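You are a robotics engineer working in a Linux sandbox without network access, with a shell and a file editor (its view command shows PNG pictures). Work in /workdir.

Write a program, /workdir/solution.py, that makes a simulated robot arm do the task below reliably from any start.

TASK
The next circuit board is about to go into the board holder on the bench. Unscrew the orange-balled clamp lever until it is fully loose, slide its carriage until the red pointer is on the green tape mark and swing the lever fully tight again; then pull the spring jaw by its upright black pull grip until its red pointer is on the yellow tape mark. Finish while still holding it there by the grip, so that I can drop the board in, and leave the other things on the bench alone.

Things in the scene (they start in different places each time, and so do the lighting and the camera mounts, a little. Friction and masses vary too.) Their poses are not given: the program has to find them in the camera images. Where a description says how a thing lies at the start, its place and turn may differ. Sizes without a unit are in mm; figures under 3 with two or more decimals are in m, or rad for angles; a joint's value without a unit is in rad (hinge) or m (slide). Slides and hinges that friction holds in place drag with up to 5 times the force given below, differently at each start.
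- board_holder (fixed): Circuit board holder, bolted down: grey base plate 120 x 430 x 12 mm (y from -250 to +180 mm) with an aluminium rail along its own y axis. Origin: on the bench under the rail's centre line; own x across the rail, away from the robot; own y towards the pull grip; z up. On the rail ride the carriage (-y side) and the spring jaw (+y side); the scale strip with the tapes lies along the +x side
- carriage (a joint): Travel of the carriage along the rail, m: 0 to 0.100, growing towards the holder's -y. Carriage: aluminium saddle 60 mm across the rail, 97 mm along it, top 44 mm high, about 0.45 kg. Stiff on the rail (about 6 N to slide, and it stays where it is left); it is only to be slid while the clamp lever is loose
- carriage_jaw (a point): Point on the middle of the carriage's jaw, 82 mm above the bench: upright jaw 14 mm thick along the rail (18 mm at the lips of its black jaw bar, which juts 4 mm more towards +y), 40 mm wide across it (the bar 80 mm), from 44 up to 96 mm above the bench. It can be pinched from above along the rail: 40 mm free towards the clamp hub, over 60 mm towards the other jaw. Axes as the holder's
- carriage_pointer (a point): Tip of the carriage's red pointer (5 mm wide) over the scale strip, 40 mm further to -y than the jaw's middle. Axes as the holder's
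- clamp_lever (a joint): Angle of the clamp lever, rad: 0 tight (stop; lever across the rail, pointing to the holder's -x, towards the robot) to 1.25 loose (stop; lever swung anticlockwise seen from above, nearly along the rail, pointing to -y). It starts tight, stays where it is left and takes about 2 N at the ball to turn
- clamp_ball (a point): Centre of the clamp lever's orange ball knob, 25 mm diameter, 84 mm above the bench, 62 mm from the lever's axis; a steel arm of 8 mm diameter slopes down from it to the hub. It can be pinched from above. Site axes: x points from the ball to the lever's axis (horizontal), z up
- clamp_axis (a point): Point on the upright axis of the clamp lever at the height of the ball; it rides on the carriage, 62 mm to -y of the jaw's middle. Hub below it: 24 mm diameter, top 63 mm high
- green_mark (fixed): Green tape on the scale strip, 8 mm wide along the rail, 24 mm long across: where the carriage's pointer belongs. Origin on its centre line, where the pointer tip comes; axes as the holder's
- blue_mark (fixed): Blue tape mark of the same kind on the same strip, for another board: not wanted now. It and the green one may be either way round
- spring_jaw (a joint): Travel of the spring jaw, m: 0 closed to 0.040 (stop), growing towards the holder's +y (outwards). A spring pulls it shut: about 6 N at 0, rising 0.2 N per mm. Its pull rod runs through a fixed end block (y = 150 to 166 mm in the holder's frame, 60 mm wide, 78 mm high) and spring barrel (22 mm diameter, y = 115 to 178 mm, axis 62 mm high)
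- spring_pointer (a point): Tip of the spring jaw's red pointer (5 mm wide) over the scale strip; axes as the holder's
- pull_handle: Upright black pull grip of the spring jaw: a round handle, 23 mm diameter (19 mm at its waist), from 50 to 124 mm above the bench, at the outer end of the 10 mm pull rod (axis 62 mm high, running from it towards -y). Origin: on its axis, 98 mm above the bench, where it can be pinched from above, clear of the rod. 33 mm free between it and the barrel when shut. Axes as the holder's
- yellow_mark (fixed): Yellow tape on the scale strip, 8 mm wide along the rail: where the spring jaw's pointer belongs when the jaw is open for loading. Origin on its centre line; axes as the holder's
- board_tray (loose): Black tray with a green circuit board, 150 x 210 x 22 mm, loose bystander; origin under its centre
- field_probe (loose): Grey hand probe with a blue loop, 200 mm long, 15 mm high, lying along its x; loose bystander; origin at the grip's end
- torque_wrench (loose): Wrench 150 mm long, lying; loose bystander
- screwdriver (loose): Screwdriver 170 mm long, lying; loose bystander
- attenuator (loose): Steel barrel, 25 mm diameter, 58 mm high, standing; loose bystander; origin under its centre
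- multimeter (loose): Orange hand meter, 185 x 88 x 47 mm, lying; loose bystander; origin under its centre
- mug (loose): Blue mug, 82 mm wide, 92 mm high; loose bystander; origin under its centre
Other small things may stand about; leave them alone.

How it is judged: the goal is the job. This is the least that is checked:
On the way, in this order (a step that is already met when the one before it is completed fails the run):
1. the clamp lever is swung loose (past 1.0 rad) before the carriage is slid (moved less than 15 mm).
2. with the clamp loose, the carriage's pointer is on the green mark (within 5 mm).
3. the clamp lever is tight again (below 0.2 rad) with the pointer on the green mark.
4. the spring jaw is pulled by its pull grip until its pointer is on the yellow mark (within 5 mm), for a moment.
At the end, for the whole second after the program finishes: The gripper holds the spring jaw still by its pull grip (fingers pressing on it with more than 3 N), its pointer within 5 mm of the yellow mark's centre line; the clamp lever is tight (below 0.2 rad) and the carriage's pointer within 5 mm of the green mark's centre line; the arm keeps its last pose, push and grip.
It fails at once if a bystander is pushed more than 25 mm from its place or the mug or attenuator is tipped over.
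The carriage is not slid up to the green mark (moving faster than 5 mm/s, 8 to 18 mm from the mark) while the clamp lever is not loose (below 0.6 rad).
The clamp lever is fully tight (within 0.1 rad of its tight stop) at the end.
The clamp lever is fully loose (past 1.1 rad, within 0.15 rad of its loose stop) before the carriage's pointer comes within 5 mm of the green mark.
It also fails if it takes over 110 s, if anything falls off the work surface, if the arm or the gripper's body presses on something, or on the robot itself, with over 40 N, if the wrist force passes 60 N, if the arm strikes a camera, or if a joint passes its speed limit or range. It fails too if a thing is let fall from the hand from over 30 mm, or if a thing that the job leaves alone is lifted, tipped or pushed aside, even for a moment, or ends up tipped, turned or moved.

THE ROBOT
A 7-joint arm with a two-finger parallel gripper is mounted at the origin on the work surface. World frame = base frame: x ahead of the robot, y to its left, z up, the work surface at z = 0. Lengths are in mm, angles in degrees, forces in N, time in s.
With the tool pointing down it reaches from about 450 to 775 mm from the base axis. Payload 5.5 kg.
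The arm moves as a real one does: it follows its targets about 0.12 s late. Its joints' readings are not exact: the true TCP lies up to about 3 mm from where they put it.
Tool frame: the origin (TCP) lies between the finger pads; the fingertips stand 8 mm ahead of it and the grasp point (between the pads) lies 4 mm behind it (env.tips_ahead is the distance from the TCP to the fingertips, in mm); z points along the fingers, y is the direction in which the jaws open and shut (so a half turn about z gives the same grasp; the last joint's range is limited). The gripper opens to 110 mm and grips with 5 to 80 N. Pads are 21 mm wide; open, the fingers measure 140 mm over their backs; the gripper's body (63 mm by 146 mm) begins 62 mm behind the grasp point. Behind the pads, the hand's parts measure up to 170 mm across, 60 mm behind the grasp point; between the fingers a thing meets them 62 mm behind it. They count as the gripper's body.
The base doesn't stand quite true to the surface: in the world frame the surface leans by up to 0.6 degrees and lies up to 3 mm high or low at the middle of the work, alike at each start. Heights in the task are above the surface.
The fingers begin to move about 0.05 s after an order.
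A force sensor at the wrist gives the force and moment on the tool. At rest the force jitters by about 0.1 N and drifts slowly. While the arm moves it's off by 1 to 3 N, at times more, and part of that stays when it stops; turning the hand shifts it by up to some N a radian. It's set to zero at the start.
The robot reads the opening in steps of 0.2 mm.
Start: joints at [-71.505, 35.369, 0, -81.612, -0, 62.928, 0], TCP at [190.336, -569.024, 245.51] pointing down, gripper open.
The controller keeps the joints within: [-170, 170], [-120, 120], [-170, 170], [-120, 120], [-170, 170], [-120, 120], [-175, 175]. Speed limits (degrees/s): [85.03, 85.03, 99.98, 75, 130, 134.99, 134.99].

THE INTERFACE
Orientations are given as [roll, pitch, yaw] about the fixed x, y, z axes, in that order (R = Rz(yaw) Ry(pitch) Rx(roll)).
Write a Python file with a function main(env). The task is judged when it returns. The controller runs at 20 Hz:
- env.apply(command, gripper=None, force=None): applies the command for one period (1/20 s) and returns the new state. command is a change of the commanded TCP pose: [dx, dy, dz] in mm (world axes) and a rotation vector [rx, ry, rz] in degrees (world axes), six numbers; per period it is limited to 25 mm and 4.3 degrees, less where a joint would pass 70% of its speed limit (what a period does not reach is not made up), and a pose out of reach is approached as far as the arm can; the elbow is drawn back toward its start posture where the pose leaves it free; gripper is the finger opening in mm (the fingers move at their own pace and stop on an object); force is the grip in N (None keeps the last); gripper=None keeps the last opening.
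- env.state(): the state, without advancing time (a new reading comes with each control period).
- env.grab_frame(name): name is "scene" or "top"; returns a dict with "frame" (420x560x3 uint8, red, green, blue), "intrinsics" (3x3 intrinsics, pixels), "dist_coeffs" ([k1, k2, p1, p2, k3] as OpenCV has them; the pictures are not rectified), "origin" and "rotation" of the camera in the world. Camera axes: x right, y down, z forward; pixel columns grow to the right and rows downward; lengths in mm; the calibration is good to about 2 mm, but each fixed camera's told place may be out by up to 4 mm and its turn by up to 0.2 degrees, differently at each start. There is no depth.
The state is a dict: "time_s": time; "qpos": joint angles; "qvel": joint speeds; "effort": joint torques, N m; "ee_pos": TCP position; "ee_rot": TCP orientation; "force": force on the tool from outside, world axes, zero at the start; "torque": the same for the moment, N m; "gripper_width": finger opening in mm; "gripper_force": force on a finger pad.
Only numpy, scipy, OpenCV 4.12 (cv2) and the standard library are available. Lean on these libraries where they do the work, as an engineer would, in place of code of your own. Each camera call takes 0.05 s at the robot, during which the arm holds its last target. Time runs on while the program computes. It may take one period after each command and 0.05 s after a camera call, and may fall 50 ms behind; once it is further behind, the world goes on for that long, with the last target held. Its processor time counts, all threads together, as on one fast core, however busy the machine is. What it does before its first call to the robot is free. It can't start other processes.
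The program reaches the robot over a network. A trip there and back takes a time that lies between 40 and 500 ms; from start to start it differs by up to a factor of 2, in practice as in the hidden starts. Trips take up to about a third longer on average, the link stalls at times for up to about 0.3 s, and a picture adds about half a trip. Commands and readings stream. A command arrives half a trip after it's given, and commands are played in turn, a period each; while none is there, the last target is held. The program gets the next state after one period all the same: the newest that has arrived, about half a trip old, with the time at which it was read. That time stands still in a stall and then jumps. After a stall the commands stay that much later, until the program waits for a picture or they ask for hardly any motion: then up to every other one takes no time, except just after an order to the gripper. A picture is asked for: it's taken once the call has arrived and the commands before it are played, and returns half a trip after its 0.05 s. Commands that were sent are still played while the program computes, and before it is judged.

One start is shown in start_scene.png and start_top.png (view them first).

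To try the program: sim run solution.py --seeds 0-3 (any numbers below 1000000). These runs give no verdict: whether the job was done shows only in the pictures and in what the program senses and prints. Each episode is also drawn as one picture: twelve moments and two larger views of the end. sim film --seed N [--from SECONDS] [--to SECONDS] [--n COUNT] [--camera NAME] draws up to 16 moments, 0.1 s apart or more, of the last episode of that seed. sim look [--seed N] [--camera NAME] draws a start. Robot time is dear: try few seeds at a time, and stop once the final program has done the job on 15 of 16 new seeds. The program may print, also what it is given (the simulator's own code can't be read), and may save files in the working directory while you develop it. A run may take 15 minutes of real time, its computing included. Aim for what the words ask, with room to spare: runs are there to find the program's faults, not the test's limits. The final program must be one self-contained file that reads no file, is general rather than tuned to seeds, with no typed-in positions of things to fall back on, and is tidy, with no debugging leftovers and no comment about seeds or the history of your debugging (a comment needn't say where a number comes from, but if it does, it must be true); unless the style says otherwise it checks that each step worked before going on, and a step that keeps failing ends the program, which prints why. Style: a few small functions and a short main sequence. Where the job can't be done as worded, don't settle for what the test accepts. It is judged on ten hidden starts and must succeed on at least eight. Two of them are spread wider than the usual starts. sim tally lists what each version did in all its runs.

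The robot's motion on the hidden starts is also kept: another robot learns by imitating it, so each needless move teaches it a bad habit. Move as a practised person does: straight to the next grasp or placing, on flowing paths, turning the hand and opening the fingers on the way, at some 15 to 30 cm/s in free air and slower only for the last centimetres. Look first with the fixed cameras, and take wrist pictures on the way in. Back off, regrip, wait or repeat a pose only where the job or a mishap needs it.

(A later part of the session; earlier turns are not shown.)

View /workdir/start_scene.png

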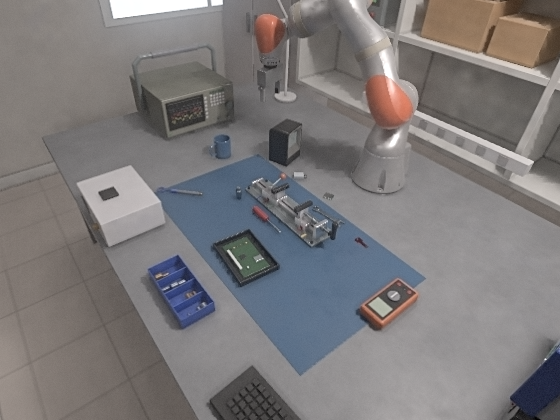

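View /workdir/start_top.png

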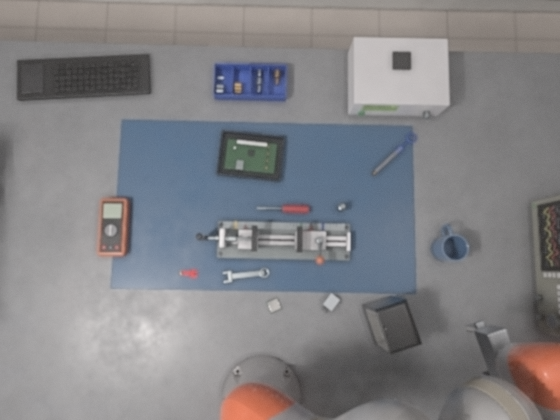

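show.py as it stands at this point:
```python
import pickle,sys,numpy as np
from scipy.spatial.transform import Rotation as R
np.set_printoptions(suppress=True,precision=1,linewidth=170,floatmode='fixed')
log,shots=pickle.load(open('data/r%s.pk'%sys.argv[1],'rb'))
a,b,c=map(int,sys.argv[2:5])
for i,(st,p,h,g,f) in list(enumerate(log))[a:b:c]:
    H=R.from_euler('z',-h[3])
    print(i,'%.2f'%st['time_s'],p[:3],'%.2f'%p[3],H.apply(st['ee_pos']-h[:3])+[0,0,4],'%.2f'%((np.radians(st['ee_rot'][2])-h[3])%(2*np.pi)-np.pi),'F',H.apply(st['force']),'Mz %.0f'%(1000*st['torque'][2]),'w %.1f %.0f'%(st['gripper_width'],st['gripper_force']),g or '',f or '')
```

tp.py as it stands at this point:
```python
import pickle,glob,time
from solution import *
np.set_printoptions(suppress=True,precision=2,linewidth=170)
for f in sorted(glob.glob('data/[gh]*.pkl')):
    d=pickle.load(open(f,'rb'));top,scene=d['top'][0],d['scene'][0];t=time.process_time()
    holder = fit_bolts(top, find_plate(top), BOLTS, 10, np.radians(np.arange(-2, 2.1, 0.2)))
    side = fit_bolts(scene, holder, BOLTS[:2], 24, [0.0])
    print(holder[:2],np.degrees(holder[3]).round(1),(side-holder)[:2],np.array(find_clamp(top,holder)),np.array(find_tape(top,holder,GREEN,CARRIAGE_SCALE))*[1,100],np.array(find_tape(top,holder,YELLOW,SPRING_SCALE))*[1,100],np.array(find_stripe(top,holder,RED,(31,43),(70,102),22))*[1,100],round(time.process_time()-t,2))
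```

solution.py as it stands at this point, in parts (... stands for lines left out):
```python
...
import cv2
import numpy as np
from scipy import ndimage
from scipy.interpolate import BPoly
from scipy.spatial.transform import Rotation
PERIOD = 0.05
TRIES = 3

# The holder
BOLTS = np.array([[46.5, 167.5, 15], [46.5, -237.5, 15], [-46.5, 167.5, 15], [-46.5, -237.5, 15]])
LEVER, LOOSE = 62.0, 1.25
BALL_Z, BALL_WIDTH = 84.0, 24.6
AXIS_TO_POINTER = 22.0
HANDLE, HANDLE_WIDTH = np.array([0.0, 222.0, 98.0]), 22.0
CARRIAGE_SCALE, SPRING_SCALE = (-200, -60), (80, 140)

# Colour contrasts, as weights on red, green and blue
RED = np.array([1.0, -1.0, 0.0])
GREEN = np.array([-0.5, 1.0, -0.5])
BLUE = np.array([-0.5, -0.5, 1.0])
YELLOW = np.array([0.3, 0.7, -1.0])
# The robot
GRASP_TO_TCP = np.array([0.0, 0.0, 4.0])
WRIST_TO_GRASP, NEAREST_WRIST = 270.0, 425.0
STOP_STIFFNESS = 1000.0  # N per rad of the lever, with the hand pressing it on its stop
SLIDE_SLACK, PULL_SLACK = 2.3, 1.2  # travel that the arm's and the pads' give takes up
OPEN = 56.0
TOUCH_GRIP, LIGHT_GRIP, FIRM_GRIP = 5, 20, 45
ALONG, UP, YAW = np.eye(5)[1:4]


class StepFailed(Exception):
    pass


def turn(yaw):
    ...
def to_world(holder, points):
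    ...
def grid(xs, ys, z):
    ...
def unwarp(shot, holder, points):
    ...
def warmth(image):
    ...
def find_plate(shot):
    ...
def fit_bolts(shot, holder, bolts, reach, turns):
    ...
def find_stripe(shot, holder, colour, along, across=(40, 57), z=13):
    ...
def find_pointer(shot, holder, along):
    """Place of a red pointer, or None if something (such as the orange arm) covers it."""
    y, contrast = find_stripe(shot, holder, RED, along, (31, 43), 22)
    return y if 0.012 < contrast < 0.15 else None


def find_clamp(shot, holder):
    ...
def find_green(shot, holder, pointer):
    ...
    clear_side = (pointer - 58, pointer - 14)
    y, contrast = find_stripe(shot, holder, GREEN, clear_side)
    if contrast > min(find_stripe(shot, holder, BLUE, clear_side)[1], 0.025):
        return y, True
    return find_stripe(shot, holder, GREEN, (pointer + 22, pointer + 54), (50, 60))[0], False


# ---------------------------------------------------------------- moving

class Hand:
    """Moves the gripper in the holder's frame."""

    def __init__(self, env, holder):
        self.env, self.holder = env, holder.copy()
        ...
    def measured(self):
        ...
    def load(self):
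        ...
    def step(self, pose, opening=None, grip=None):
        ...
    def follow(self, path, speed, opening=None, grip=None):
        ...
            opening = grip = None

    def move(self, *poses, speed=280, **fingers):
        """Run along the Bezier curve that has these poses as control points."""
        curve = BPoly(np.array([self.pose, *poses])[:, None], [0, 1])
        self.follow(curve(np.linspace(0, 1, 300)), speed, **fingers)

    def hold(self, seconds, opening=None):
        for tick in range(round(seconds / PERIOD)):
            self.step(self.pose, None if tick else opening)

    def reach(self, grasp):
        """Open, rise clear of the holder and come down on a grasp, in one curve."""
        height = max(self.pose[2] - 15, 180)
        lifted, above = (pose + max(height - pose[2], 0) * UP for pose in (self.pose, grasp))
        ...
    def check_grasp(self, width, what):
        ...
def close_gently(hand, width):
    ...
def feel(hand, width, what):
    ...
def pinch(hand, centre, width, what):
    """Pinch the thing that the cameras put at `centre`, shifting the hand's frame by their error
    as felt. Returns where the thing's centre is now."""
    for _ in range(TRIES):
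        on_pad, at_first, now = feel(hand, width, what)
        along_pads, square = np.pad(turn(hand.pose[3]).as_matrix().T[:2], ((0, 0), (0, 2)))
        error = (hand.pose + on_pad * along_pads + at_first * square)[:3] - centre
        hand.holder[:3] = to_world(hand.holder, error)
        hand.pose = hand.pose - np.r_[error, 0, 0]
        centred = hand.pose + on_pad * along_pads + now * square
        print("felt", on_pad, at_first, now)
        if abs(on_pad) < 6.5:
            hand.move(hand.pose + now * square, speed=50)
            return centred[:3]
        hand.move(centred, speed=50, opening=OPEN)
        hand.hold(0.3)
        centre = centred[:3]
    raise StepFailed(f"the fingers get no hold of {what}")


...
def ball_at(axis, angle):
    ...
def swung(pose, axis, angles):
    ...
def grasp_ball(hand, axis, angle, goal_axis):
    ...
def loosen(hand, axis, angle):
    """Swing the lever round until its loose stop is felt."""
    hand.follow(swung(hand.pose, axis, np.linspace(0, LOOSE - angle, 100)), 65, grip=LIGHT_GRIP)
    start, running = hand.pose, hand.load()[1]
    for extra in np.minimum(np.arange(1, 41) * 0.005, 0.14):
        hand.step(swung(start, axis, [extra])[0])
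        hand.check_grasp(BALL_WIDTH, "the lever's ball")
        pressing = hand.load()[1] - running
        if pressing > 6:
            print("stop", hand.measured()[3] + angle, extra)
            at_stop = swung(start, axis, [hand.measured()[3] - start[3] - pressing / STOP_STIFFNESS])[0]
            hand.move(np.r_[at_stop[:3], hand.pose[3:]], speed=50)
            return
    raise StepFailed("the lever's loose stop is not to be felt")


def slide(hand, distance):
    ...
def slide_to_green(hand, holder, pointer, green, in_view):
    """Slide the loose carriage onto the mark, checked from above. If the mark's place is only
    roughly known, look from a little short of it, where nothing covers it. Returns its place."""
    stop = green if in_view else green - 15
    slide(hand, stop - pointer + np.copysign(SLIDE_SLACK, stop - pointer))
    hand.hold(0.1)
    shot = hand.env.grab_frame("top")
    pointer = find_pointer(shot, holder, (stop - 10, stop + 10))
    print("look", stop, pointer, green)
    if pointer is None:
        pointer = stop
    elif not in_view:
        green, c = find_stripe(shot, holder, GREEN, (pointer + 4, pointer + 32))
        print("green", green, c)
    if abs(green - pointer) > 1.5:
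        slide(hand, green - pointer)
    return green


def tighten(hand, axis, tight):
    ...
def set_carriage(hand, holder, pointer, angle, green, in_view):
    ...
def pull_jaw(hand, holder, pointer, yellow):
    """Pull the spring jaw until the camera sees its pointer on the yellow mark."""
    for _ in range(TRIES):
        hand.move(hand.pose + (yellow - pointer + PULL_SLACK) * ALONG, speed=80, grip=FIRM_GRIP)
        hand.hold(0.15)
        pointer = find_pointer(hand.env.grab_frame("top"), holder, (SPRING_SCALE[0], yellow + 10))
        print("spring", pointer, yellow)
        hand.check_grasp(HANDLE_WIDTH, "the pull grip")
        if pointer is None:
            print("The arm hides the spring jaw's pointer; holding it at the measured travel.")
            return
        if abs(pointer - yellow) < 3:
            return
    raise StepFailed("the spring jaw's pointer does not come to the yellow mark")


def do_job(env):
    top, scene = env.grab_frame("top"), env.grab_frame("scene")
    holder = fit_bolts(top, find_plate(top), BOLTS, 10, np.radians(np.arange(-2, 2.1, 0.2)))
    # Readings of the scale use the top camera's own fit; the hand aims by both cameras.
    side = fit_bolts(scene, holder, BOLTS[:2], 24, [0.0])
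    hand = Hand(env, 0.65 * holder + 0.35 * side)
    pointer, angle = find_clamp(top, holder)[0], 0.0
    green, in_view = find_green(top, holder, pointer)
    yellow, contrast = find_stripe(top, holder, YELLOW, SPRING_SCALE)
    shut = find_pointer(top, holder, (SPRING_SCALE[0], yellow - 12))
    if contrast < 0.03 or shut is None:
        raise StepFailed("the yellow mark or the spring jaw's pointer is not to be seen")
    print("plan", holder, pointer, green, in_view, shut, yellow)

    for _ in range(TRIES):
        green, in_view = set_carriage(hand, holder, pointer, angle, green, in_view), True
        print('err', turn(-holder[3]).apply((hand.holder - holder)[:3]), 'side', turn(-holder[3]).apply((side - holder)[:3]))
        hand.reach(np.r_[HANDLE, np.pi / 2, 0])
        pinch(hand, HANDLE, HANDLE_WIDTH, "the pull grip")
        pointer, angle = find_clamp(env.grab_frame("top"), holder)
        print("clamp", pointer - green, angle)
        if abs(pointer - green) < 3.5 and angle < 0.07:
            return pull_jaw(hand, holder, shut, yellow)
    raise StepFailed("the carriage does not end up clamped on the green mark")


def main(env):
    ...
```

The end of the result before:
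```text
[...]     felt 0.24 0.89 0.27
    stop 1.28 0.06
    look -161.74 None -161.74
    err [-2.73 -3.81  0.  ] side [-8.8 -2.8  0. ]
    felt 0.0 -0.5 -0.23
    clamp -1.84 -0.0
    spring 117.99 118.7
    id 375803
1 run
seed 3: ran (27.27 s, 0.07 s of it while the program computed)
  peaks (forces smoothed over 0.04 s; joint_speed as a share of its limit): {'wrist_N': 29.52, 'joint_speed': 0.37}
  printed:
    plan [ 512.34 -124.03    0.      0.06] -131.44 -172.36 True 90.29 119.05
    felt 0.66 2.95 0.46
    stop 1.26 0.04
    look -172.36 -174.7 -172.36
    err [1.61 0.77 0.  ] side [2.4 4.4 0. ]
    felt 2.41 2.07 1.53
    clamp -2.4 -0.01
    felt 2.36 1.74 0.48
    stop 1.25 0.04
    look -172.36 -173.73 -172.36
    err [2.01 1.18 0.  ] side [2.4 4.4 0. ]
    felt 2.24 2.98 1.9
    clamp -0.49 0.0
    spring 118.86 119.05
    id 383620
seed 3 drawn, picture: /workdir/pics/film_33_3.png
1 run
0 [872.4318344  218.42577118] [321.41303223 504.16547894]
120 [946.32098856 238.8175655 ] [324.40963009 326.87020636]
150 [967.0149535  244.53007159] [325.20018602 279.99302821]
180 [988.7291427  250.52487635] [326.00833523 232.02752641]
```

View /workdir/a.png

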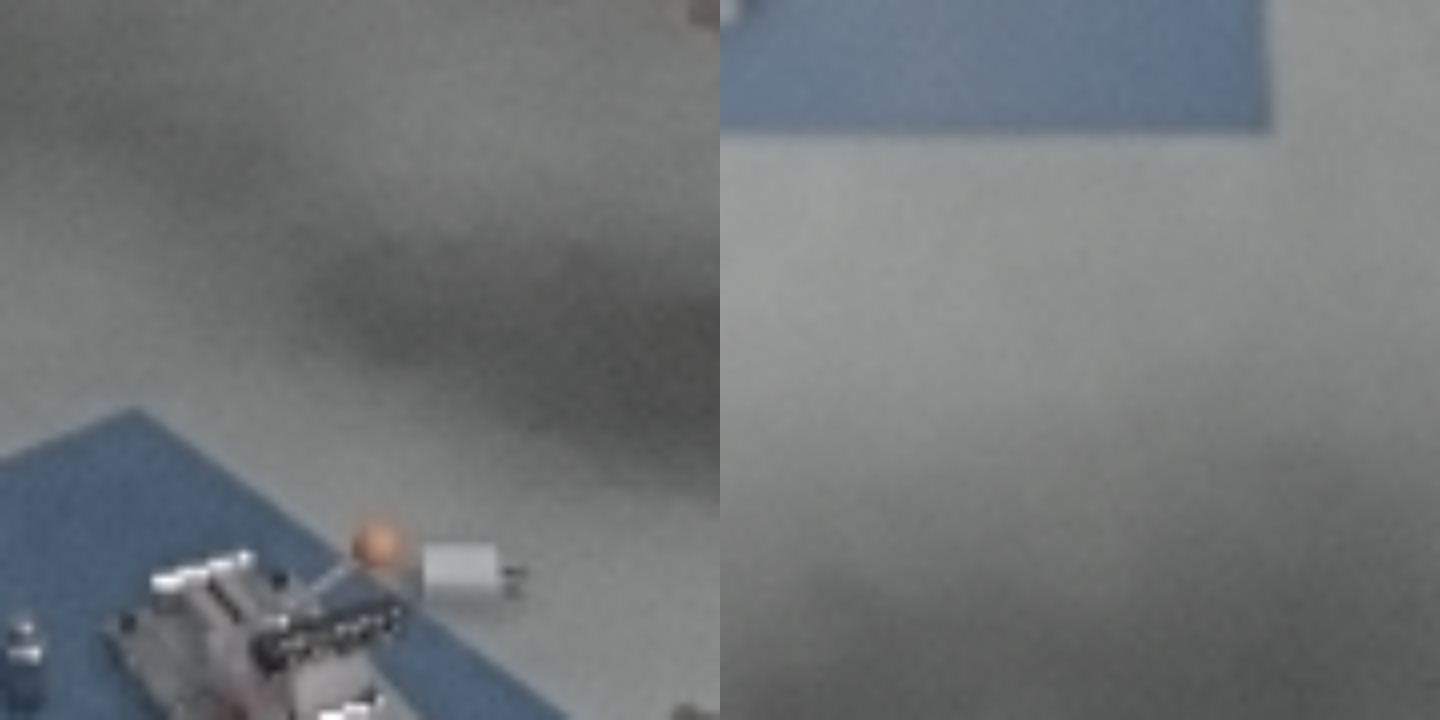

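```bash
cd /workdir; python3 show.py 383620 52 72 1;python3 show.py 383620 72 180 3
```

```text
52 3.27 [ -61.9 -157.2   84.0] 0.00 [ -62.0 -157.1   84.8] 0.00 F [-1.1  0.3 -1.0] Mz -6 w 53.7 0 41.0 5
53 3.33 [ -61.9 -157.2   84.0] 0.00 [ -62.0 -157.1   84.3] 0.00 F [-1.0  0.0 -0.5] Mz 7 w 51.5 0 38.5 5
54 3.38 [ -61.9 -157.2   84.0] 0.00 [ -61.9 -157.1   84.1] 0.00 F [-1.0 -0.1 -0.2] Mz -8 w 49.1 0 36.0 5
55 3.42 [ -61.9 -157.2   84.0] 0.00 [ -61.9 -157.1   84.0] 0.00 F [-1.1  0.1 -0.5] Mz -1 w 46.7 0 33.5 5
56 3.48 [ -61.9 -157.2   84.0] 0.00 [ -61.9 -157.2   84.0] 0.00 F [-0.9  0.2 -0.5] Mz 6 w 44.3 0 31.0 5
57 3.52 [ -61.9 -157.2   84.0] 0.00 [ -61.9 -157.2   84.0] 0.00 F [-1.1 -0.2 -0.4] Mz 2 w 41.6 0 28.5 5
58 3.58 [ -61.9 -157.2   84.0] 0.00 [ -61.9 -157.2   84.0] -0.00 F [-1.2 -0.1 -0.2] Mz -0 w 39.2 0 26.0 5
59 3.62 [ -61.9 -157.2   84.0] 0.00 [ -61.9 -157.2   84.0] 0.00 F [-1.2  0.0 -0.4] Mz 7 w 36.8 0 23.5 5
60 3.67 [ -61.9 -157.2   84.0] 0.00 [ -61.9 -157.2   84.0] 0.00 F [-1.1 -0.1 -0.3] Mz 19 w 34.1 0 21.0 5
61 3.73 [ -61.9 -157.2   84.0] 0.00 [ -61.9 -157.2   84.0] 0.00 F [-1.1  0.2 -0.1] Mz -1 w 31.7 0 18.5 5
62 3.77 [ -61.9 -157.2   84.0] 0.00 [ -61.9 -157.0   84.0] 0.00 F [-1.6  6.1  0.9] Mz -2 w 29.3 3 16.0 5
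63 3.83 [ -61.9 -157.2   84.0] 0.00 [ -62.0 -156.7   83.9] 0.00 F [-3.5  6.4  2.2] Mz 33 w 26.9 3 14.600000000000001 5
64 3.88 [ -61.9 -157.2   84.0] 0.00 [ -62.1 -156.7   83.9] 0.00 F [-5.3  6.3  3.3] Mz 60 w 24.4 6 14.600000000000001 5
65 3.92 [ -61.9 -157.2   84.0] 0.00 [ -62.2 -156.7   83.9] 0.00 F [-4.3  6.4  3.3] Mz 48 w 24.4 5 14.600000000000001 5
66 3.98 [ -61.9 -157.2   84.0] 0.00 [ -62.2 -156.7   83.9] 0.00 F [-4.5  6.2  3.2] Mz 56 w 24.4 5 14.600000000000001 5
67 4.03 [ -61.9 -157.2   84.0] 0.00 [ -62.2 -156.7   83.9] 0.00 F [-4.6  6.1  3.1] Mz 58 w 24.4 5 14.600000000000001 5
68 4.07 [ -62.7 -156.4   84.0] 0.00 [ -62.9 -155.9   83.9] 0.00 F [-4.4  6.2  3.0] Mz 51 w 24.4 5  
69 4.12 [ -62.7 -156.1   84.0] 0.00 [ -62.9 -155.9   83.9] 0.00 F [-4.7  6.2  3.2] Mz 52 w 24.4 5  
70 4.17 [ -62.7 -155.9   84.0] 0.00 [ -62.9 -155.9   83.9] 0.00 F [-4.5  6.2  3.0] Mz 54 w 24.4 5  20
71 4.22 [ -62.6 -157.1   84.0] 0.02 [ -62.9 -155.9   83.9] 0.00 F [-4.5  6.4  3.0] Mz 68 w 24.4 5  
72 4.28 [ -62.4 -159.5   84.0] 0.06 [ -62.9 -155.9   83.9] 0.00 F [-4.3  5.8  3.1] Mz 47 w 24.4 5  
75 4.42 [ -61.0 -168.1   84.0] 0.20 [ -62.9 -156.2   83.9] 0.01 F [-5.7  6.6  3.9] Mz -38 w 24.0 20  
78 4.58 [ -58.3 -176.5   84.0] 0.34 [ -62.3 -162.3   83.9] 0.11 F [-7.1  5.8  5.6] Mz -16 w 24.0 20  
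81 4.72 [ -54.5 -184.4   84.0] 0.48 [ -60.5 -170.7   83.9] 0.25 F [-7.4  5.6  5.6] Mz 37 w 24.0 20  
84 4.88 [ -49.7 -191.7   84.0] 0.62 [ -57.5 -178.9   84.0] 0.39 F [-7.6  5.7  5.4] Mz 61 w 24.0 20  
87 5.03 [ -43.9 -198.2   84.0] 0.76 [ -53.3 -186.6   84.1] 0.52 F [-7.2  4.3  5.2] Mz 82 w 24.0 20  
90 5.17 [ -37.2 -203.9   84.0] 0.90 [ -48.2 -193.6   84.1] 0.66 F [-8.1  3.6  5.3] Mz 95 w 24.0 20  
93 5.33 [ -29.9 -208.6   84.0] 1.03 [ -42.1 -199.9   84.2] 0.80 F [-7.7  3.7  5.3] Mz 102 w 24.0 20  
96 5.47 [ -22.2 -212.1   84.0] 1.17 [ -35.2 -205.2   84.3] 0.94 F [-8.4  4.7  4.4] Mz 133 w 24.0 20  
99 5.62 [ -19.5 -213.0   84.0] 1.21 [ -27.6 -209.5   84.3] 1.08 F [-8.0  4.5  5.3] Mz 138 w 24.0 20  
102 5.78 [ -18.6 -213.3   84.0] 1.23 [ -21.5 -212.0   84.3] 1.19 F [-6.9  5.7  4.9] Mz 165 w 24.0 20  
105 5.92 [ -17.7 -213.6   84.0] 1.24 [ -20.1 -212.5   84.3] 1.22 F [-13.8   8.2   6.4] Mz -41 w 24.0 20  
108 6.08 [ -19.3 -213.1   84.0] 1.25 [ -19.7 -212.6   84.2] 1.23 F [-21.0  11.4   9.5] Mz -250 w 24.2 20  
111 6.22 [ -19.7 -216.3   84.0] 1.25 [ -19.6 -212.7   84.2] 1.25 F [-21.2  10.4   9.3] Mz -272 w 24.2 20  
114 6.38 [ -19.7 -227.9   84.0] 1.25 [ -20.1 -212.8   84.4] 1.25 F [-7.0 12.9 -1.7] Mz -511 w 23.7 45  
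117 6.53 [ -19.7 -239.8   84.0] 1.25 [ -20.2 -219.6   84.4] 1.25 F [-7.3 12.4 -2.4] Mz -535 w 23.7 45  
120 6.67 [ -19.7 -251.3   84.0] 1.25 [ -20.2 -231.0   84.5] 1.25 F [-6.6 12.4 -1.4] Mz -541 w 23.7 45  
123 6.83 [ -19.7 -256.2   84.0] 1.25 [ -20.2 -242.8   84.5] 1.25 F [-7.2 11.7 -0.2] Mz -518 w 23.7 45  
126 7.31 [ -19.7 -255.5   84.0] 1.25 [ -20.1 -255.2   84.5] 1.25 F [-6.3 10.9  0.8] Mz -521 w 23.7 45  
129 7.46 [ -20.8 -253.5   84.0] 1.23 [ -20.1 -255.2   84.5] 1.25 F [-6.1 10.3  0.8] Mz -519 w 23.7 45  
132 7.61 [ -28.1 -250.4   84.0] 1.10 [ -20.2 -254.9   84.6] 1.25 F [-6.0 -1.9 -1.2] Mz -486 w 23.7 45  
135 7.76 [ -35.3 -246.1   84.0] 0.95 [ -21.4 -254.1   84.8] 1.22 F [  0.9 -13.2  -9.3] Mz 28 w 23.7 45  
138 7.91 [ -41.9 -240.9   84.0] 0.81 [ -28.0 -251.2   84.7] 1.10 F [ -2.4 -12.9  -8.4] Mz 89 w 23.7 45  
141 8.06 [ -47.8 -234.9   84.0] 0.67 [ -35.4 -247.0   84.7] 0.96 F [ -4.0 -12.2  -8.5] Mz 155 w 23.7 45  
144 8.21 [ -52.8 -228.1   84.0] 0.53 [ -42.2 -241.7   84.6] 0.82 F [ -7.6 -10.6  -7.3] Mz 240 w 23.7 45  
147 8.36 [ -56.8 -220.8   84.0] 0.38 [ -48.2 -235.6   84.4] 0.67 F [-7.9 -7.9 -4.7] Mz 330 w 23.7 45  
150 8.51 [ -59.9 -212.9   84.0] 0.24 [ -53.2 -228.7   84.3] 0.53 F [-8.7 -5.5 -3.1] Mz 384 w 23.7 45  
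153 8.66 [ -61.8 -204.8   84.0] 0.10 [ -57.3 -221.1   84.2] 0.39 F [-9.3 -1.8 -2.2] Mz 463 w 23.7 45  
156 8.81 [ -62.7 -196.8   84.0] -0.04 [ -60.3 -213.1   84.2] 0.25 F [-8.3  0.0 -2.0] Mz 543 w 23.7 45  
159 8.96 [ -62.7 -194.3   84.0] -0.08 [ -62.2 -204.7   84.1] 0.10 F [-5.2  2.9 -3.0] Mz 612 w 23.7 45  
162 9.11 [ -62.7 -194.3   85.5] -0.08 [ -62.9 -196.9   84.1] -0.02 F [-3.0  5.4 -4.5] Mz 642 w 23.7 45  
165 9.26 [ -62.7 -194.2   98.7] -0.08 [ -62.6 -195.2   84.2] -0.07 F [  2.7 -11.9 -13.5] Mz 878 w 23.7 45  
168 9.41 [ -62.1 -190.3  124.7] -0.06 [ -62.8 -194.3   86.4] -0.08 F [-1.3  0.3 -1.6] Mz 1 w 46.9 0  
171 9.55 [ -58.2 -164.2  151.8] 0.04 [ -62.8 -194.0   98.1] -0.08 F [-1.2 -0.7 -1.3] Mz 7 w 55.7 0  
174 9.71 [ -52.3 -125.0  163.9] 0.19 [ -62.0 -189.1  124.0] -0.06 F [-2.0 -2.9 -0.5] Mz -7 w 55.9 0  
177 9.86 [-46.2 -84.4 169.8] 0.36 [ -57.9 -164.6  149.8] 0.04 F [-1.2 -1.8  1.5] Mz -8 w 55.9 0
```

```bash
cd /workdir; python3 - <<'E'
import re
s=open('solution.py').read()
def rep(a,b):
    global s
    assert s.count(a)==1,a
    s=s.replace(a,b)
s=re.sub(r'''\n *print\((?:"(?:felt|stop|look|green|spring|plan|clamp)"|'err'),.*''','',s)
rep("green, c = find_stripe","green, _ = find_stripe")
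rep("222.0, 98.0","223.0, 98.0")
rep("np.arange(1, 41) * 0.005, 0.14","np.arange(1, 49) * 0.005, 0.18")
rep("return y if 0.012 < contrast < 0.15 else None","return y if 0.012 < contrast < 0.15 and along[0] < y < along[1] else None")
rep("(SPRING_SCALE[0], yellow + 10))","(yellow - 12, yellow + 12))")
rep("(SPRING_SCALE[0], yellow - 12))","(SPRING_SCALE[0], yellow - 8))")
rep('''    pointer, angle = find_clamp(top, holder)[0], 0.0
''','''    pointer, angle = find_clamp(top, holder)
    # The lever starts tight, so its ball is a second reading of the carriage's place.
    pointer, angle = pointer - LEVER * np.sin(angle) / 2, 0.0
''')
rep('''        if abs(pointer - yellow) < 3:
''','''        print(f"Spring jaw: pointer {pointer - yellow:+.1f} mm from the yellow mark.")
        if abs(pointer - yellow) < 3:
''')
rep('''        if abs(pointer - green) < 3.5''','''        print(f"Carriage: pointer {pointer - green:+.1f} mm from the green mark, lever at {angle:.2f} rad.")
        if abs(pointer - green) < 3.5''')
rep('''    def hold(self, seconds, opening=None):
        for tick in range(round(seconds / PERIOD)):
            self.step(self.pose, None if tick else opening)''','''    def hold(self, seconds):
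        for _ in range(round(seconds / PERIOD)):
            self.step(self.pose)''')
a=s.index('def do_job');b=s.index('def main')
body=s[a:b]
s=s[:a]+'''def do_job(env):
    top, scene = env.grab_frame("top"), env.grab_frame("scene")
    holder = fit_bolts(top, find_plate(top), BOLTS, 10, np.radians(np.arange(-2, 2.1, 0.2)))
    pointer, angle = find_clamp(top, holder)
    # The lever starts tight, so its ball is a second reading of the carriage's place.
    pointer, angle = pointer - LEVER * np.sin(angle) / 2, 0.0
    green, in_view = find_green(top, holder, pointer)
    shut, yellow = find_spring_scale(top, holder)
    # The scale is read in the top camera's own fit; the hand aims by both cameras.
    hand = Hand(env, 0.65 * holder + 0.35 * fit_bolts(scene, holder, BOLTS[:2], 24, [0.0]))

'''+body[body.index("    for _ in range(TRIES)"):]+s[b:]
rep('''# ---------------------------------------------------------------- moving''','''def find_spring_scale(shot, holder):
    """The places of the shut spring jaw's pointer and of the yellow mark."""
    yellow, contrast = find_stripe(shot, holder, YELLOW, SPRING_SCALE)
    pointer = find_pointer(shot, holder, (SPRING_SCALE[0], yellow - 8))
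    if contrast < 0.03 or pointer is None:
        raise StepFailed("the yellow mark or the spring jaw's pointer is not to be seen")
    return pointer, yellow


# ---------------------------------------------------------------- moving''')
rep("ALONG, UP, YAW = np.eye(5)[1:4]","ALONG, UP, YAW = np.eye(5)[1:4]  # unit changes of a hand pose")
open('solution.py','w').write(s)
E
cat > tp.py <<'E'
import pickle,glob
from solution import *
np.set_printoptions(suppress=True,precision=1,linewidth=170)
rng=np.random.default_rng(0)
for f in sorted(glob.glob('data/[gh]*.pkl')):
    top=pickle.load(open(f,'rb'))['top'][0]
    h = fit_bolts(top, find_plate(top), BOLTS, 10, np.radians(np.arange(-2, 2.1, 0.2)))
    p,a=find_clamp(top,h);s,y=find_spring_scale(top,h)
    print(np.r_[p,find_green(top,h,p),s,y,100*find_stripe(top,h,RED,(80,y-8),(31,43),22)[1],100*find_stripe(top,h,RED,CARRIAGE_SCALE,(31,43),22)[1]])
E
python3 tp.py; sed -n '/^def grasp_ball/,$p' solution.py; sim run solution.py --seeds 100-105 | sed 's/(forces smoothed.*limit)//' | grep -v printed:
```

```text
[-128.4 -173.2    1.    88.6  113.4    2.5    3.8]
[-132.6 -164.9    1.    89.9  115.4    3.7   10.2]
[-130.5 -161.7    1.    89.   118.7    6.7    8.8]
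[-131.4 -172.4    1.    90.3  119.     5.6   12.7]
[-133.7 -166.5    1.    90.1  116.4    5.1   10. ]
[-136.1 -166.1    1.    89.6  121.4    5.5    7. ]
[-124.9  -96.9    0.    90.2  110.2    3.1    6. ]
[-129.9  -88.3    0.    90.6  112.     2.9    8.1]
[-132.8  -89.5    0.    89.7  121.4    4.8    8.6]
[-128.8  -94.2    0.    89.5  120.9    2.8    9.6]
[-124.3 -163.3    1.    89.7  120.8    6.8    7. ]
[-136.5 -162.3    1.    89.   114.1    5.8    7. ]
[-132.2  -92.1    0.    88.7  120.7    4.3    9.9]
[-132.   -97.3    0.    89.3  119.1    4.3    7.3]
[-132.3  -95.3    0.    90.   114.2    7.7   11.5]
[-128.5  -91.4    0.    89.9  118.9    6.5    7.2]
[-136.2  -95.8    0.    90.3  115.1    2.7    9.2]
[-133.6 -160.9    1.    88.9  119.4    3.9    5.9]
[-125.   -92.4    0.    89.7  119.5    5.4    4. ]
[-129.9  -95.8    0.    88.8  119.5    6.1    4.7]
def grasp_ball(hand, axis, angle, goal_axis):
    """Take the lever's ball. Returns the lever's axis and angle after the touch."""
    nearest = min(np.hypot(*to_world(hand.holder, ball_at(y, 0))[:2]) for y in (axis, goal_axis))
    lean = np.arcsin(max(NEAREST_WRIST - nearest, 0) / WRIST_TO_GRASP)
    # Aiming a little to the loose side makes the first touch turn the lever, not shove the carriage.
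    hand.reach(np.r_[ball_at(axis, angle + 0.06), angle, lean])
    x, y, _ = pinch(hand, ball_at(axis, angle), BALL_WIDTH, "the lever's ball")
    angle = max(np.arctan2(axis - y, -x), 0)
    return y + LEVER * np.sin(angle), angle


def loosen(hand, axis, angle):
    """Swing the lever round until its loose stop is felt."""
    hand.follow(swung(hand.pose, axis, np.linspace(0, LOOSE - angle, 100)), 65, grip=LIGHT_GRIP)
    start, running = hand.pose, hand.load()[1]
    for extra in np.minimum(np.arange(1, 49) * 0.005, 0.18):
        hand.step(swung(start, axis, [extra])[0])
        hand.check_grasp(BALL_WIDTH, "the lever's ball")
        pressing = hand.load()[1] - running
        if pressing > 6:
            at_stop = swung(start, axis, [hand.measured()[3] - start[3] - pressing / STOP_STIFFNESS])[0]
            hand.move(np.r_[at_stop[:3], hand.pose[3:]], speed=50)
            return
    raise StepFailed("the lever's loose stop is not to be felt")


def slide(hand, distance):
    hand.move(hand.pose + distance * ALONG, speed=80, grip=FIRM_GRIP)
    hand.check_grasp(BALL_WIDTH, "the lever's ball")


def slide_to_green(hand, holder, pointer, green, in_view):
    """Slide the loose carriage onto the mark, checked from above. If the mark's place is only
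    roughly known, look from a little short of it, where nothing covers it. Returns its place."""
    stop = green if in_view else green - 15
    slide(hand, stop - pointer + np.copysign(SLIDE_SLACK, stop - pointer))
    hand.hold(0.1)
    shot = hand.env.grab_frame("top")
    pointer = find_pointer(shot, holder, (stop - 10, stop + 10))
    if pointer is None:
        pointer = stop
    elif not in_view:
        green, _ = find_stripe(shot, holder, GREEN, (pointer + 4, pointer + 32))
    if abs(green - pointer) > 1.5:
        slide(hand, green - pointer)
    return green


def tighten(hand, axis, tight):
    """Swing the lever back to the hand pose `tight`. The firm grip turns it by the ball itself,
    so that it does not push the carriage along; a little extra twist seats it on its stop."""
    path = swung(tight, axis, np.linspace(LOOSE, 0, 100))
    path += np.linspace(hand.pose - path[0], -0.04 * YAW, 100)
    hand.follow(path, 65)
    hand.hold(0.15)
    hand.check_grasp(BALL_WIDTH, "the lever's ball")


def set_carriage(hand, holder, pointer, angle, green, in_view):
    """Loosen, slide and tighten in one grasp. Returns the green mark's place."""
    axis, angle = grasp_ball(hand, pointer - AXIS_TO_POINTER, angle, green - AXIS_TO_POINTER)
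    tight = swung(hand.pose, axis, [-angle])[0]
    loosen(hand, axis, angle)
    green = slide_to_green(hand, holder, axis + AXIS_TO_POINTER, green, in_view)
    travel = green - AXIS_TO_POINTER - axis
    tighten(hand, axis + travel, tight + travel * ALONG)
    return green


def pull_jaw(hand, holder, pointer, yellow):
    """Pull the spring jaw until the camera sees its pointer on the yellow mark."""
    for _ in range(TRIES):
        hand.move(hand.pose + (yellow - pointer + PULL_SLACK) * ALONG, speed=80, grip=FIRM_GRIP)
        hand.hold(0.15)
        pointer = find_pointer(hand.env.grab_frame("top"), holder, (yellow - 12, yellow + 12))
        hand.check_grasp(HANDLE_WIDTH, "the pull grip")
        if pointer is None:
            print("The arm hides the spring jaw's pointer; holding it at the measured travel.")
            return
        print(f"Spring jaw: pointer {pointer - yellow:+.1f} mm from the yellow mark.")
        if abs(pointer - yellow) < 3:
            return
    raise StepFailed("the spring jaw's pointer does not come to the yellow mark")


def do_job(env):
    top, scene = env.grab_frame("top"), env.grab_frame("scene")
    holder = fit_bolts(top, find_plate(top), BOLTS, 10, np.radians(np.arange(-2, 2.1, 0.2)))
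    pointer, angle = find_clamp(top, holder)
    # The lever starts tight, so its ball is a second reading of the carriage's place.
    pointer, angle = pointer - LEVER * np.sin(angle) / 2, 0.0
    green, in_view = find_green(top, holder, pointer)
    shut, yellow = find_spring_scale(top, holder)
    # The scale is read in the top camera's own fit; the hand aims by both cameras.
    hand = Hand(env, 0.65 * holder + 0.35 * fit_bolts(scene, holder, BOLTS[:2], 24, [0.0]))

    for _ in range(TRIES):
        green, in_view = set_carriage(hand, holder, pointer, angle, green, in_view), True
        hand.reach(np.r_[HANDLE, np.pi / 2, 0])
        pinch(hand, HANDLE, HANDLE_WIDTH, "the pull grip")
        pointer, angle = find_clamp(env.grab_frame("top"), holder)
        print(f"Carriage: pointer {pointer - green:+.1f} mm from the green mark, lever at {angle:.2f} rad.")
        if abs(pointer - green) < 3.5 and angle < 0.07:
            return pull_jaw(hand, holder, shut, yellow)
    raise StepFailed("the carriage does not end up clamped on the green mark")


def main(env):
    try:
        do_job(env)
    except StepFailed as why:
        print(f"Stopped: {why}.")
seed 100: ran (15.92 s, 0.08 s of it while the program computed)
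  peaks : {'wrist_N': 35.1, 'joint_speed': 0.38}
    Carriage: pointer -1.2 mm from the green mark, lever at 0.00 rad.
    Spring jaw: pointer -0.6 mm from the yellow mark.
seed 101: ran (18.16 s, 0.08 s of it while the program computed)
  peaks : {'wrist_N': 30.59, 'joint_speed': 0.4}
    Carriage: pointer +1.1 mm from the green mark, lever at 0.01 rad.
    Spring jaw: pointer -1.0 mm from the yellow mark.
seed 102: ran (16.02 s, 0.09 s of it while the program computed)
  peaks : {'wrist_N': 28.25, 'joint_speed': 0.38}
    Carriage: pointer -1.3 mm from the green mark, lever at -0.01 rad.
    Spring jaw: pointer -0.7 mm from the yellow mark.
seed 103: ran (15.71 s, 0.09 s of it while the program computed)
  peaks : {'wrist_N': 22.18, 'joint_speed': 0.44}
    Carriage: pointer +1.5 mm from the green mark, lever at 0.01 rad.
    Spring jaw: pointer -0.9 mm from the yellow mark.
seed 104: ran (14.7 s, 0.08 s of it while the program computed)
  peaks : {'wrist_N': 16.76, 'joint_speed': 0.4}
    Carriage: pointer -1.7 mm from the green mark, lever at -0.01 rad.
    Spring jaw: pointer -0.5 mm from the yellow mark.
seed 105: ran (15.86 s, 0.07 s of it while the program computed)
  peaks : {'wrist_N': 20.68, 'joint_speed': 0.39}
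    Carriage: pointer -0.0 mm from the green mark, lever at 0.02 rad.
    Spring jaw: pointer -1.0 mm from the yellow mark.
seed 100 drawn, picture: /workdir/pics/film_39_100.png
seed 101 drawn, picture: /workdir/pics/film_39_101.png
seed 102 drawn, picture: /workdir/pics/film_39_102.png
seed 103 drawn, picture: /workdir/pics/film_39_103.png
seed 104 drawn, picture: /workdir/pics/film_39_104.png
seed 105 drawn, picture: /workdir/pics/film_39_105.png
6 run
```

```bash
cd /workdir; sed -i 's/0.012 < contrast < 0.15/0.01 < contrast < 0.3/' solution.py; sim run solution.py --seeds 200-207 | sed 's/(forces smoothed.*limit)//' | grep -v printed:
```

View /workdir/pics/film_39_101.png

```text
seed 200: ran (15.72 s, 0.09 s of it while the program computed)
  peaks : {'wrist_N': 26.39, 'joint_speed': 0.38}
    Carriage: pointer +1.4 mm from the green mark, lever at 0.00 rad.
    Spring jaw: pointer -0.7 mm from the yellow mark.
seed 201: ran (15.3 s, 0.09 s of it while the program computed)
  peaks : {'wrist_N': 28.96, 'joint_speed': 0.39}
    Carriage: pointer +1.5 mm from the green mark, lever at 0.01 rad.
    Spring jaw: pointer -0.9 mm from the yellow mark.
seed 202: ran (14.9 s, 0.1 s of it while the program computed)
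  peaks : {'wrist_N': 25.78, 'joint_speed': 0.37}
    Carriage: pointer -1.5 mm from the green mark, lever at 0.01 rad.
    Spring jaw: pointer -1.1 mm from the yellow mark.
seed 203: ran (15.34 s, 0.09 s of it while the program computed)
  peaks : {'wrist_N': 24.7, 'joint_speed': 0.4}
    Carriage: pointer +2.9 mm from the green mark, lever at 0.04 rad.
    Spring jaw: pointer -0.2 mm from the yellow mark.
seed 204: ran (14.86 s, 0.08 s of it while the program computed)
  peaks : {'wrist_N': 26.62, 'joint_speed': 0.43}
    Carriage: pointer -0.7 mm from the green mark, lever at -0.00 rad.
    Spring jaw: pointer -0.5 mm from the yellow mark.
seed 205: ran (15.36 s, 0.1 s of it while the program computed)
  peaks : {'wrist_N': 28.07, 'joint_speed': 0.37}
    Carriage: pointer -2.7 mm from the green mark, lever at -0.03 rad.
    Spring jaw: pointer -1.1 mm from the yellow mark.
seed 206: ran (15.33 s, 0.11 s of it while the program computed)
  peaks : {'wrist_N': 22.36, 'joint_speed': 0.43}
    Carriage: pointer +0.7 mm from the green mark, lever at 0.02 rad.
    Spring jaw: pointer -0.6 mm from the yellow mark.
seed 207: stopped at 12.47 s: the force at the wrist passed 60 N (12.47 s, 0.09 s of it while the program computed)
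  peaks : {'wrist_N': 63.53, 'joint_speed': 0.43}
    Carriage: pointer -1.1 mm from the green mark, lever at -0.01 rad.
seed 200 drawn, picture: /workdir/pics/film_47_200.png
seed 201 drawn, picture: /workdir/pics/film_47_201.png
seed 202 drawn, picture: /workdir/pics/film_47_202.png
seed 203 drawn, picture: /workdir/pics/film_47_203.png
seed 204 drawn, picture: /workdir/pics/film_47_204.png
seed 205 drawn, picture: /workdir/pics/film_47_205.png
seed 206 drawn, picture: /workdir/pics/film_47_206.png
seed 207 drawn, picture: /workdir/pics/film_47_207.png
8 run
```

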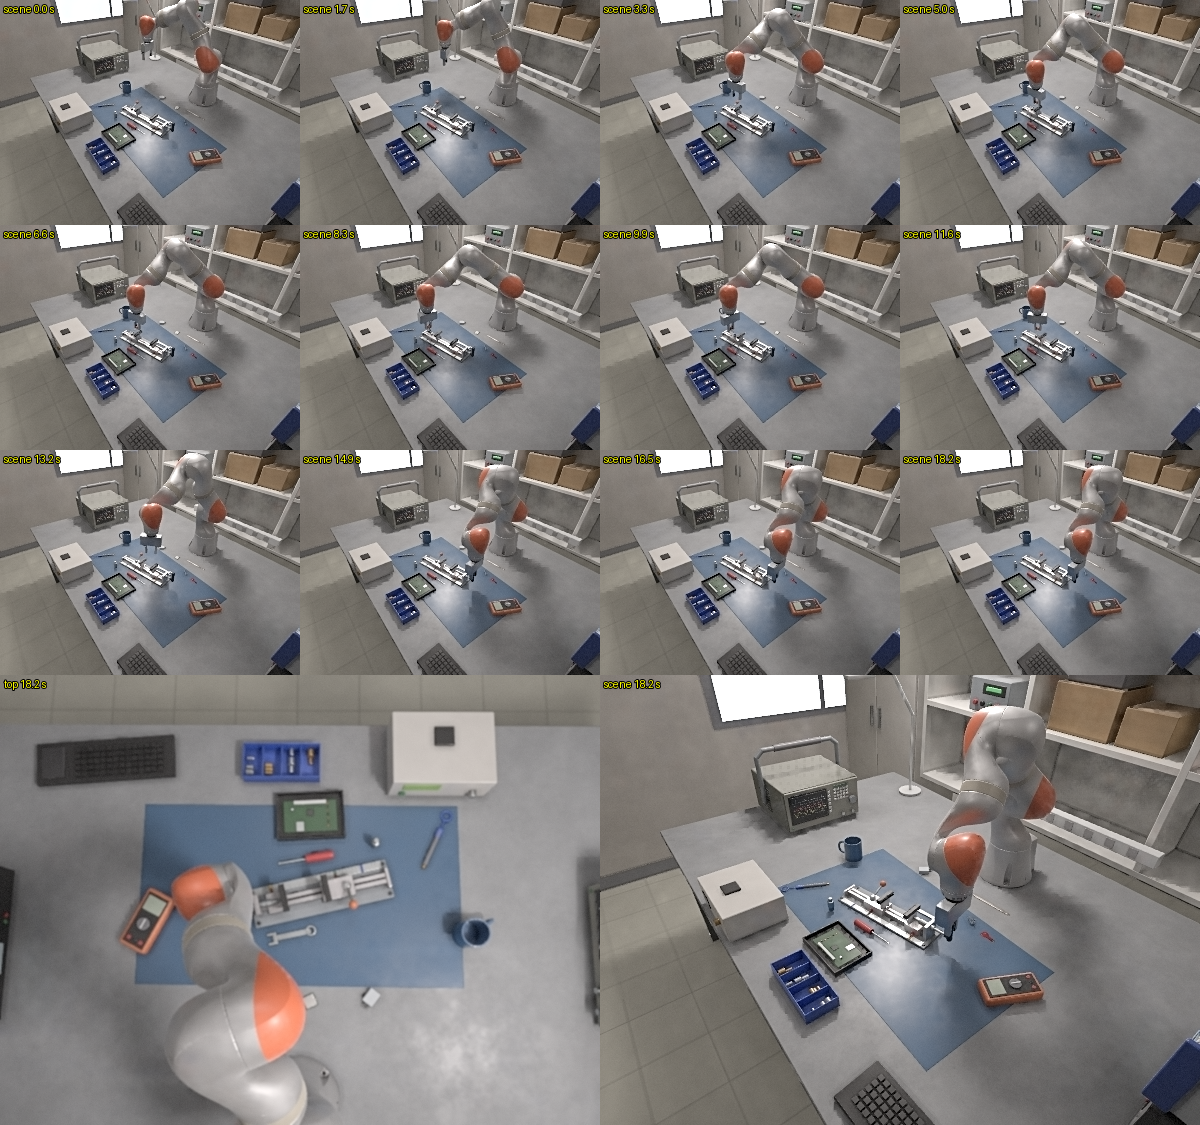

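```bash
cd /workdir; cat > wrap2.txt <<'E'
_ap=_Env.apply
def _ap2(s,c,gripper=None,force=None):
    st=_ap(s,c,gripper,force)
    if 10.3<st['time_s']:
        h=_hands[-1];H=turn(-h.holder[3]);print(st['time_s'],h.pose[:3],h.measured(),H.apply(st['force']),int(1000*st['torque'][2]),st['gripper_width'],st['gripper_force'],force)
    return st
_Env.apply=_ap2
E
cat solution.py wrap.txt wrap2.txt > dev2.py; sim run dev2.py --seeds 207
```

```text
seed 207: stopped at 12.47 s: the force at the wrist passed 60 N (12.47 s, 0.09 s of it while the program computed)
  peaks (forces smoothed over 0.04 s; joint_speed as a share of its limit): {'wrist_N': 63.53, 'joint_speed': 0.43}
  printed:
    10.32 [-14.26 138.68 168.71] [-19.03  67.46 175.12   0.93] [-1.63  1.39 -0.51] 10 55.9 0.0 None
    10.38 [-12.01 152.   166.81] [-17.13  79.06 174.67   0.98] [-1.3   1.27 -0.38] 28 55.9 0.0 None
    10.43 [ -9.77 165.23 164.39] [-15.1   91.13 173.98   1.03] [-0.73  1.44  1.21] 19 55.9 0.0 None
    10.48 [ -7.6  178.04 161.31] [-12.52 106.09 172.99   1.09] [-1.28  0.38  0.31] 22 55.9 0.0 None
    10.53 [ -5.63 189.72 157.52] [-10.26 119.27 171.86   1.15] [-1.78  0.48 -0.02] 27 55.9 0.0 None
    10.58 [ -3.88 200.04 152.82] [ -8.   132.54 170.4    1.2 ] [-1.91 -0.02  0.89] 22 55.9 0.0 None
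    10.63 [ -2.42 208.68 146.98] [ -5.74 145.81 168.56   1.26] [-2.42  0.26  1.07] 28 55.9 0.0 None
    10.68 [ -1.33 215.14 140.  ] [ -3.48 158.94 166.23   1.31] [-2.48  0.91  0.67] 31 55.9 0.0 None
    10.73 [ -0.64 219.21 132.41] [ -1.71 169.53 163.83   1.36] [-2.18  3.26  0.12] 41 55.9 0.0 None
    10.78 [ -0.28 221.36 125.03] [  0.6  183.37 159.64   1.41] [-1.67  2.44 -0.59] 36 55.9 0.0 None
    10.82 [ -0.11 222.36 118.37] [  2.09 192.25 155.92   1.45] [-1.33  3.3   0.4 ] 27 55.9 0.0 None
    10.88 [ -0.04 222.78 112.6 ] [  3.61 201.46 150.53   1.49] [-1.27  2.83 -0.13] 40 55.9 0.0 None
    10.93 [ -0.01 222.94 107.79] [  4.95 209.75 143.02   1.52] [-1.56  2.53 -0.69] 44 55.9 0.0 None
    10.97 [ -0.   222.99 103.94] [  5.7  214.56 135.95   1.54] [-1.17  2.03 -0.35] 50 55.9 0.0 None
    11.03 [ -0.   223.   101.04] [  6.06 217.2  130.03   1.55] [-1.67  2.19 -0.86] 30 55.9 0.0 None
    11.08 [ -0.   223.    99.15] [  6.32 219.33 122.24   1.56] [-1.98  1.64 -1.28] 50 55.9 0.0 None
    11.12 [  0. 223.  98.] [  6.42 220.22 116.33   1.57] [-1.6   1.53 -0.72] 37 55.9 0.0 5
    11.18 [  0. 223.  98.] [  6.44 220.6  112.07   1.57] [-1.3   0.79 -0.58] 15 55.9 0.0 5
    11.22 [  0. 223.  98.] [  6.44 220.83 107.79   1.57] [-1.47  0.76 -0.66] 27 55.9 0.0 5
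    11.28 [  0. 223.  98.] [  6.48 220.91 104.52   1.57] [-1.61  1.1  -0.78] 44 55.9 0.0 5
    11.33 [  0. 223.  98.] [  6.45 220.95 101.78   1.57] [-1.68  1.3  -0.65] 40 54.45 0.0 5
    11.38 [  0. 223.  98.] [  6.44 220.96 100.45   1.57] [-1.9   1.03 -0.34] 44 52.76 0.0 5
    11.43 [  0. 223.  98.] [  6.46 220.96  99.92   1.57] [-1.69  1.41 -0.02] 37 50.34 0.0 5
    11.48 [  0. 223.  98.] [  6.48 220.97  99.63   1.57] [-2.09  1.4  -0.05] 38 47.67 0.0 5
    11.53 [  0. 223.  98.] [  6.51 220.98  99.52   1.57] [-1.74  1.45 -0.1 ] 34 45.01 0.0 5
    11.58 [  0. 223.  98.] [  6.52 221.02  99.49   1.57] [-1.96  1.39  0.02] 50 42.59 0.0 5
    11.63 [  0. 223.  98.] [  6.53 220.99  99.47   1.57] [-1.99  1.26  0.11] 37 40.17 0.0 5
    11.68 [  0. 223.  98.] [  6.54 220.97  99.46   1.57] [-2.04  1.27  0.11] 37 37.99 0.31 5
    11.73 [  0. 223.  98.] [  6.54 220.97  99.46   1.57] [-12.36   3.14   3.75] 17 35.57 5.01 5
    11.78 [  0. 223.  98.] [  6.06 220.91  99.37   1.57] [-11.75   2.81   4.35] 22 35.09 4.99 5
    11.83 [  0. 223.  98.] [  5.84 220.92  99.33   1.57] [-11.87   2.67   4.37] 28 35.09 4.98 5
    11.88 [  0. 223.  98.] [  5.8  220.93  99.32   1.57] [-11.93   2.73   4.1 ] 26 35.09 4.98 5
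    11.93 [  7.39 221.11  98.  ] [ 13.19 219.04  99.33   1.57] [-11.87   2.54   4.35] 26 35.09 4.98 None
    11.97 [  6.96 221.11  98.  ] [ 13.19 219.05  99.32   1.57] [-11.71   2.62   4.3 ] 18 35.09 4.98 None
    Carriage: pointer -1.1 mm from the green mark, lever at -0.01 rad.
    12.32 [  6.64 221.11  98.  ] [ 13.19 219.04  99.33   1.57] [-11.82   2.08   4.  ] 36 33.64 4.98 45
    12.37 [  6.64 221.93  98.  ] [ 12.46 219.02  99.32   1.57] [-11.81   2.6    4.45] 26 33.64 4.98 None
    id 394807
seed 207 drawn, picture: /workdir/pics/film_48_207.png
1 run
```

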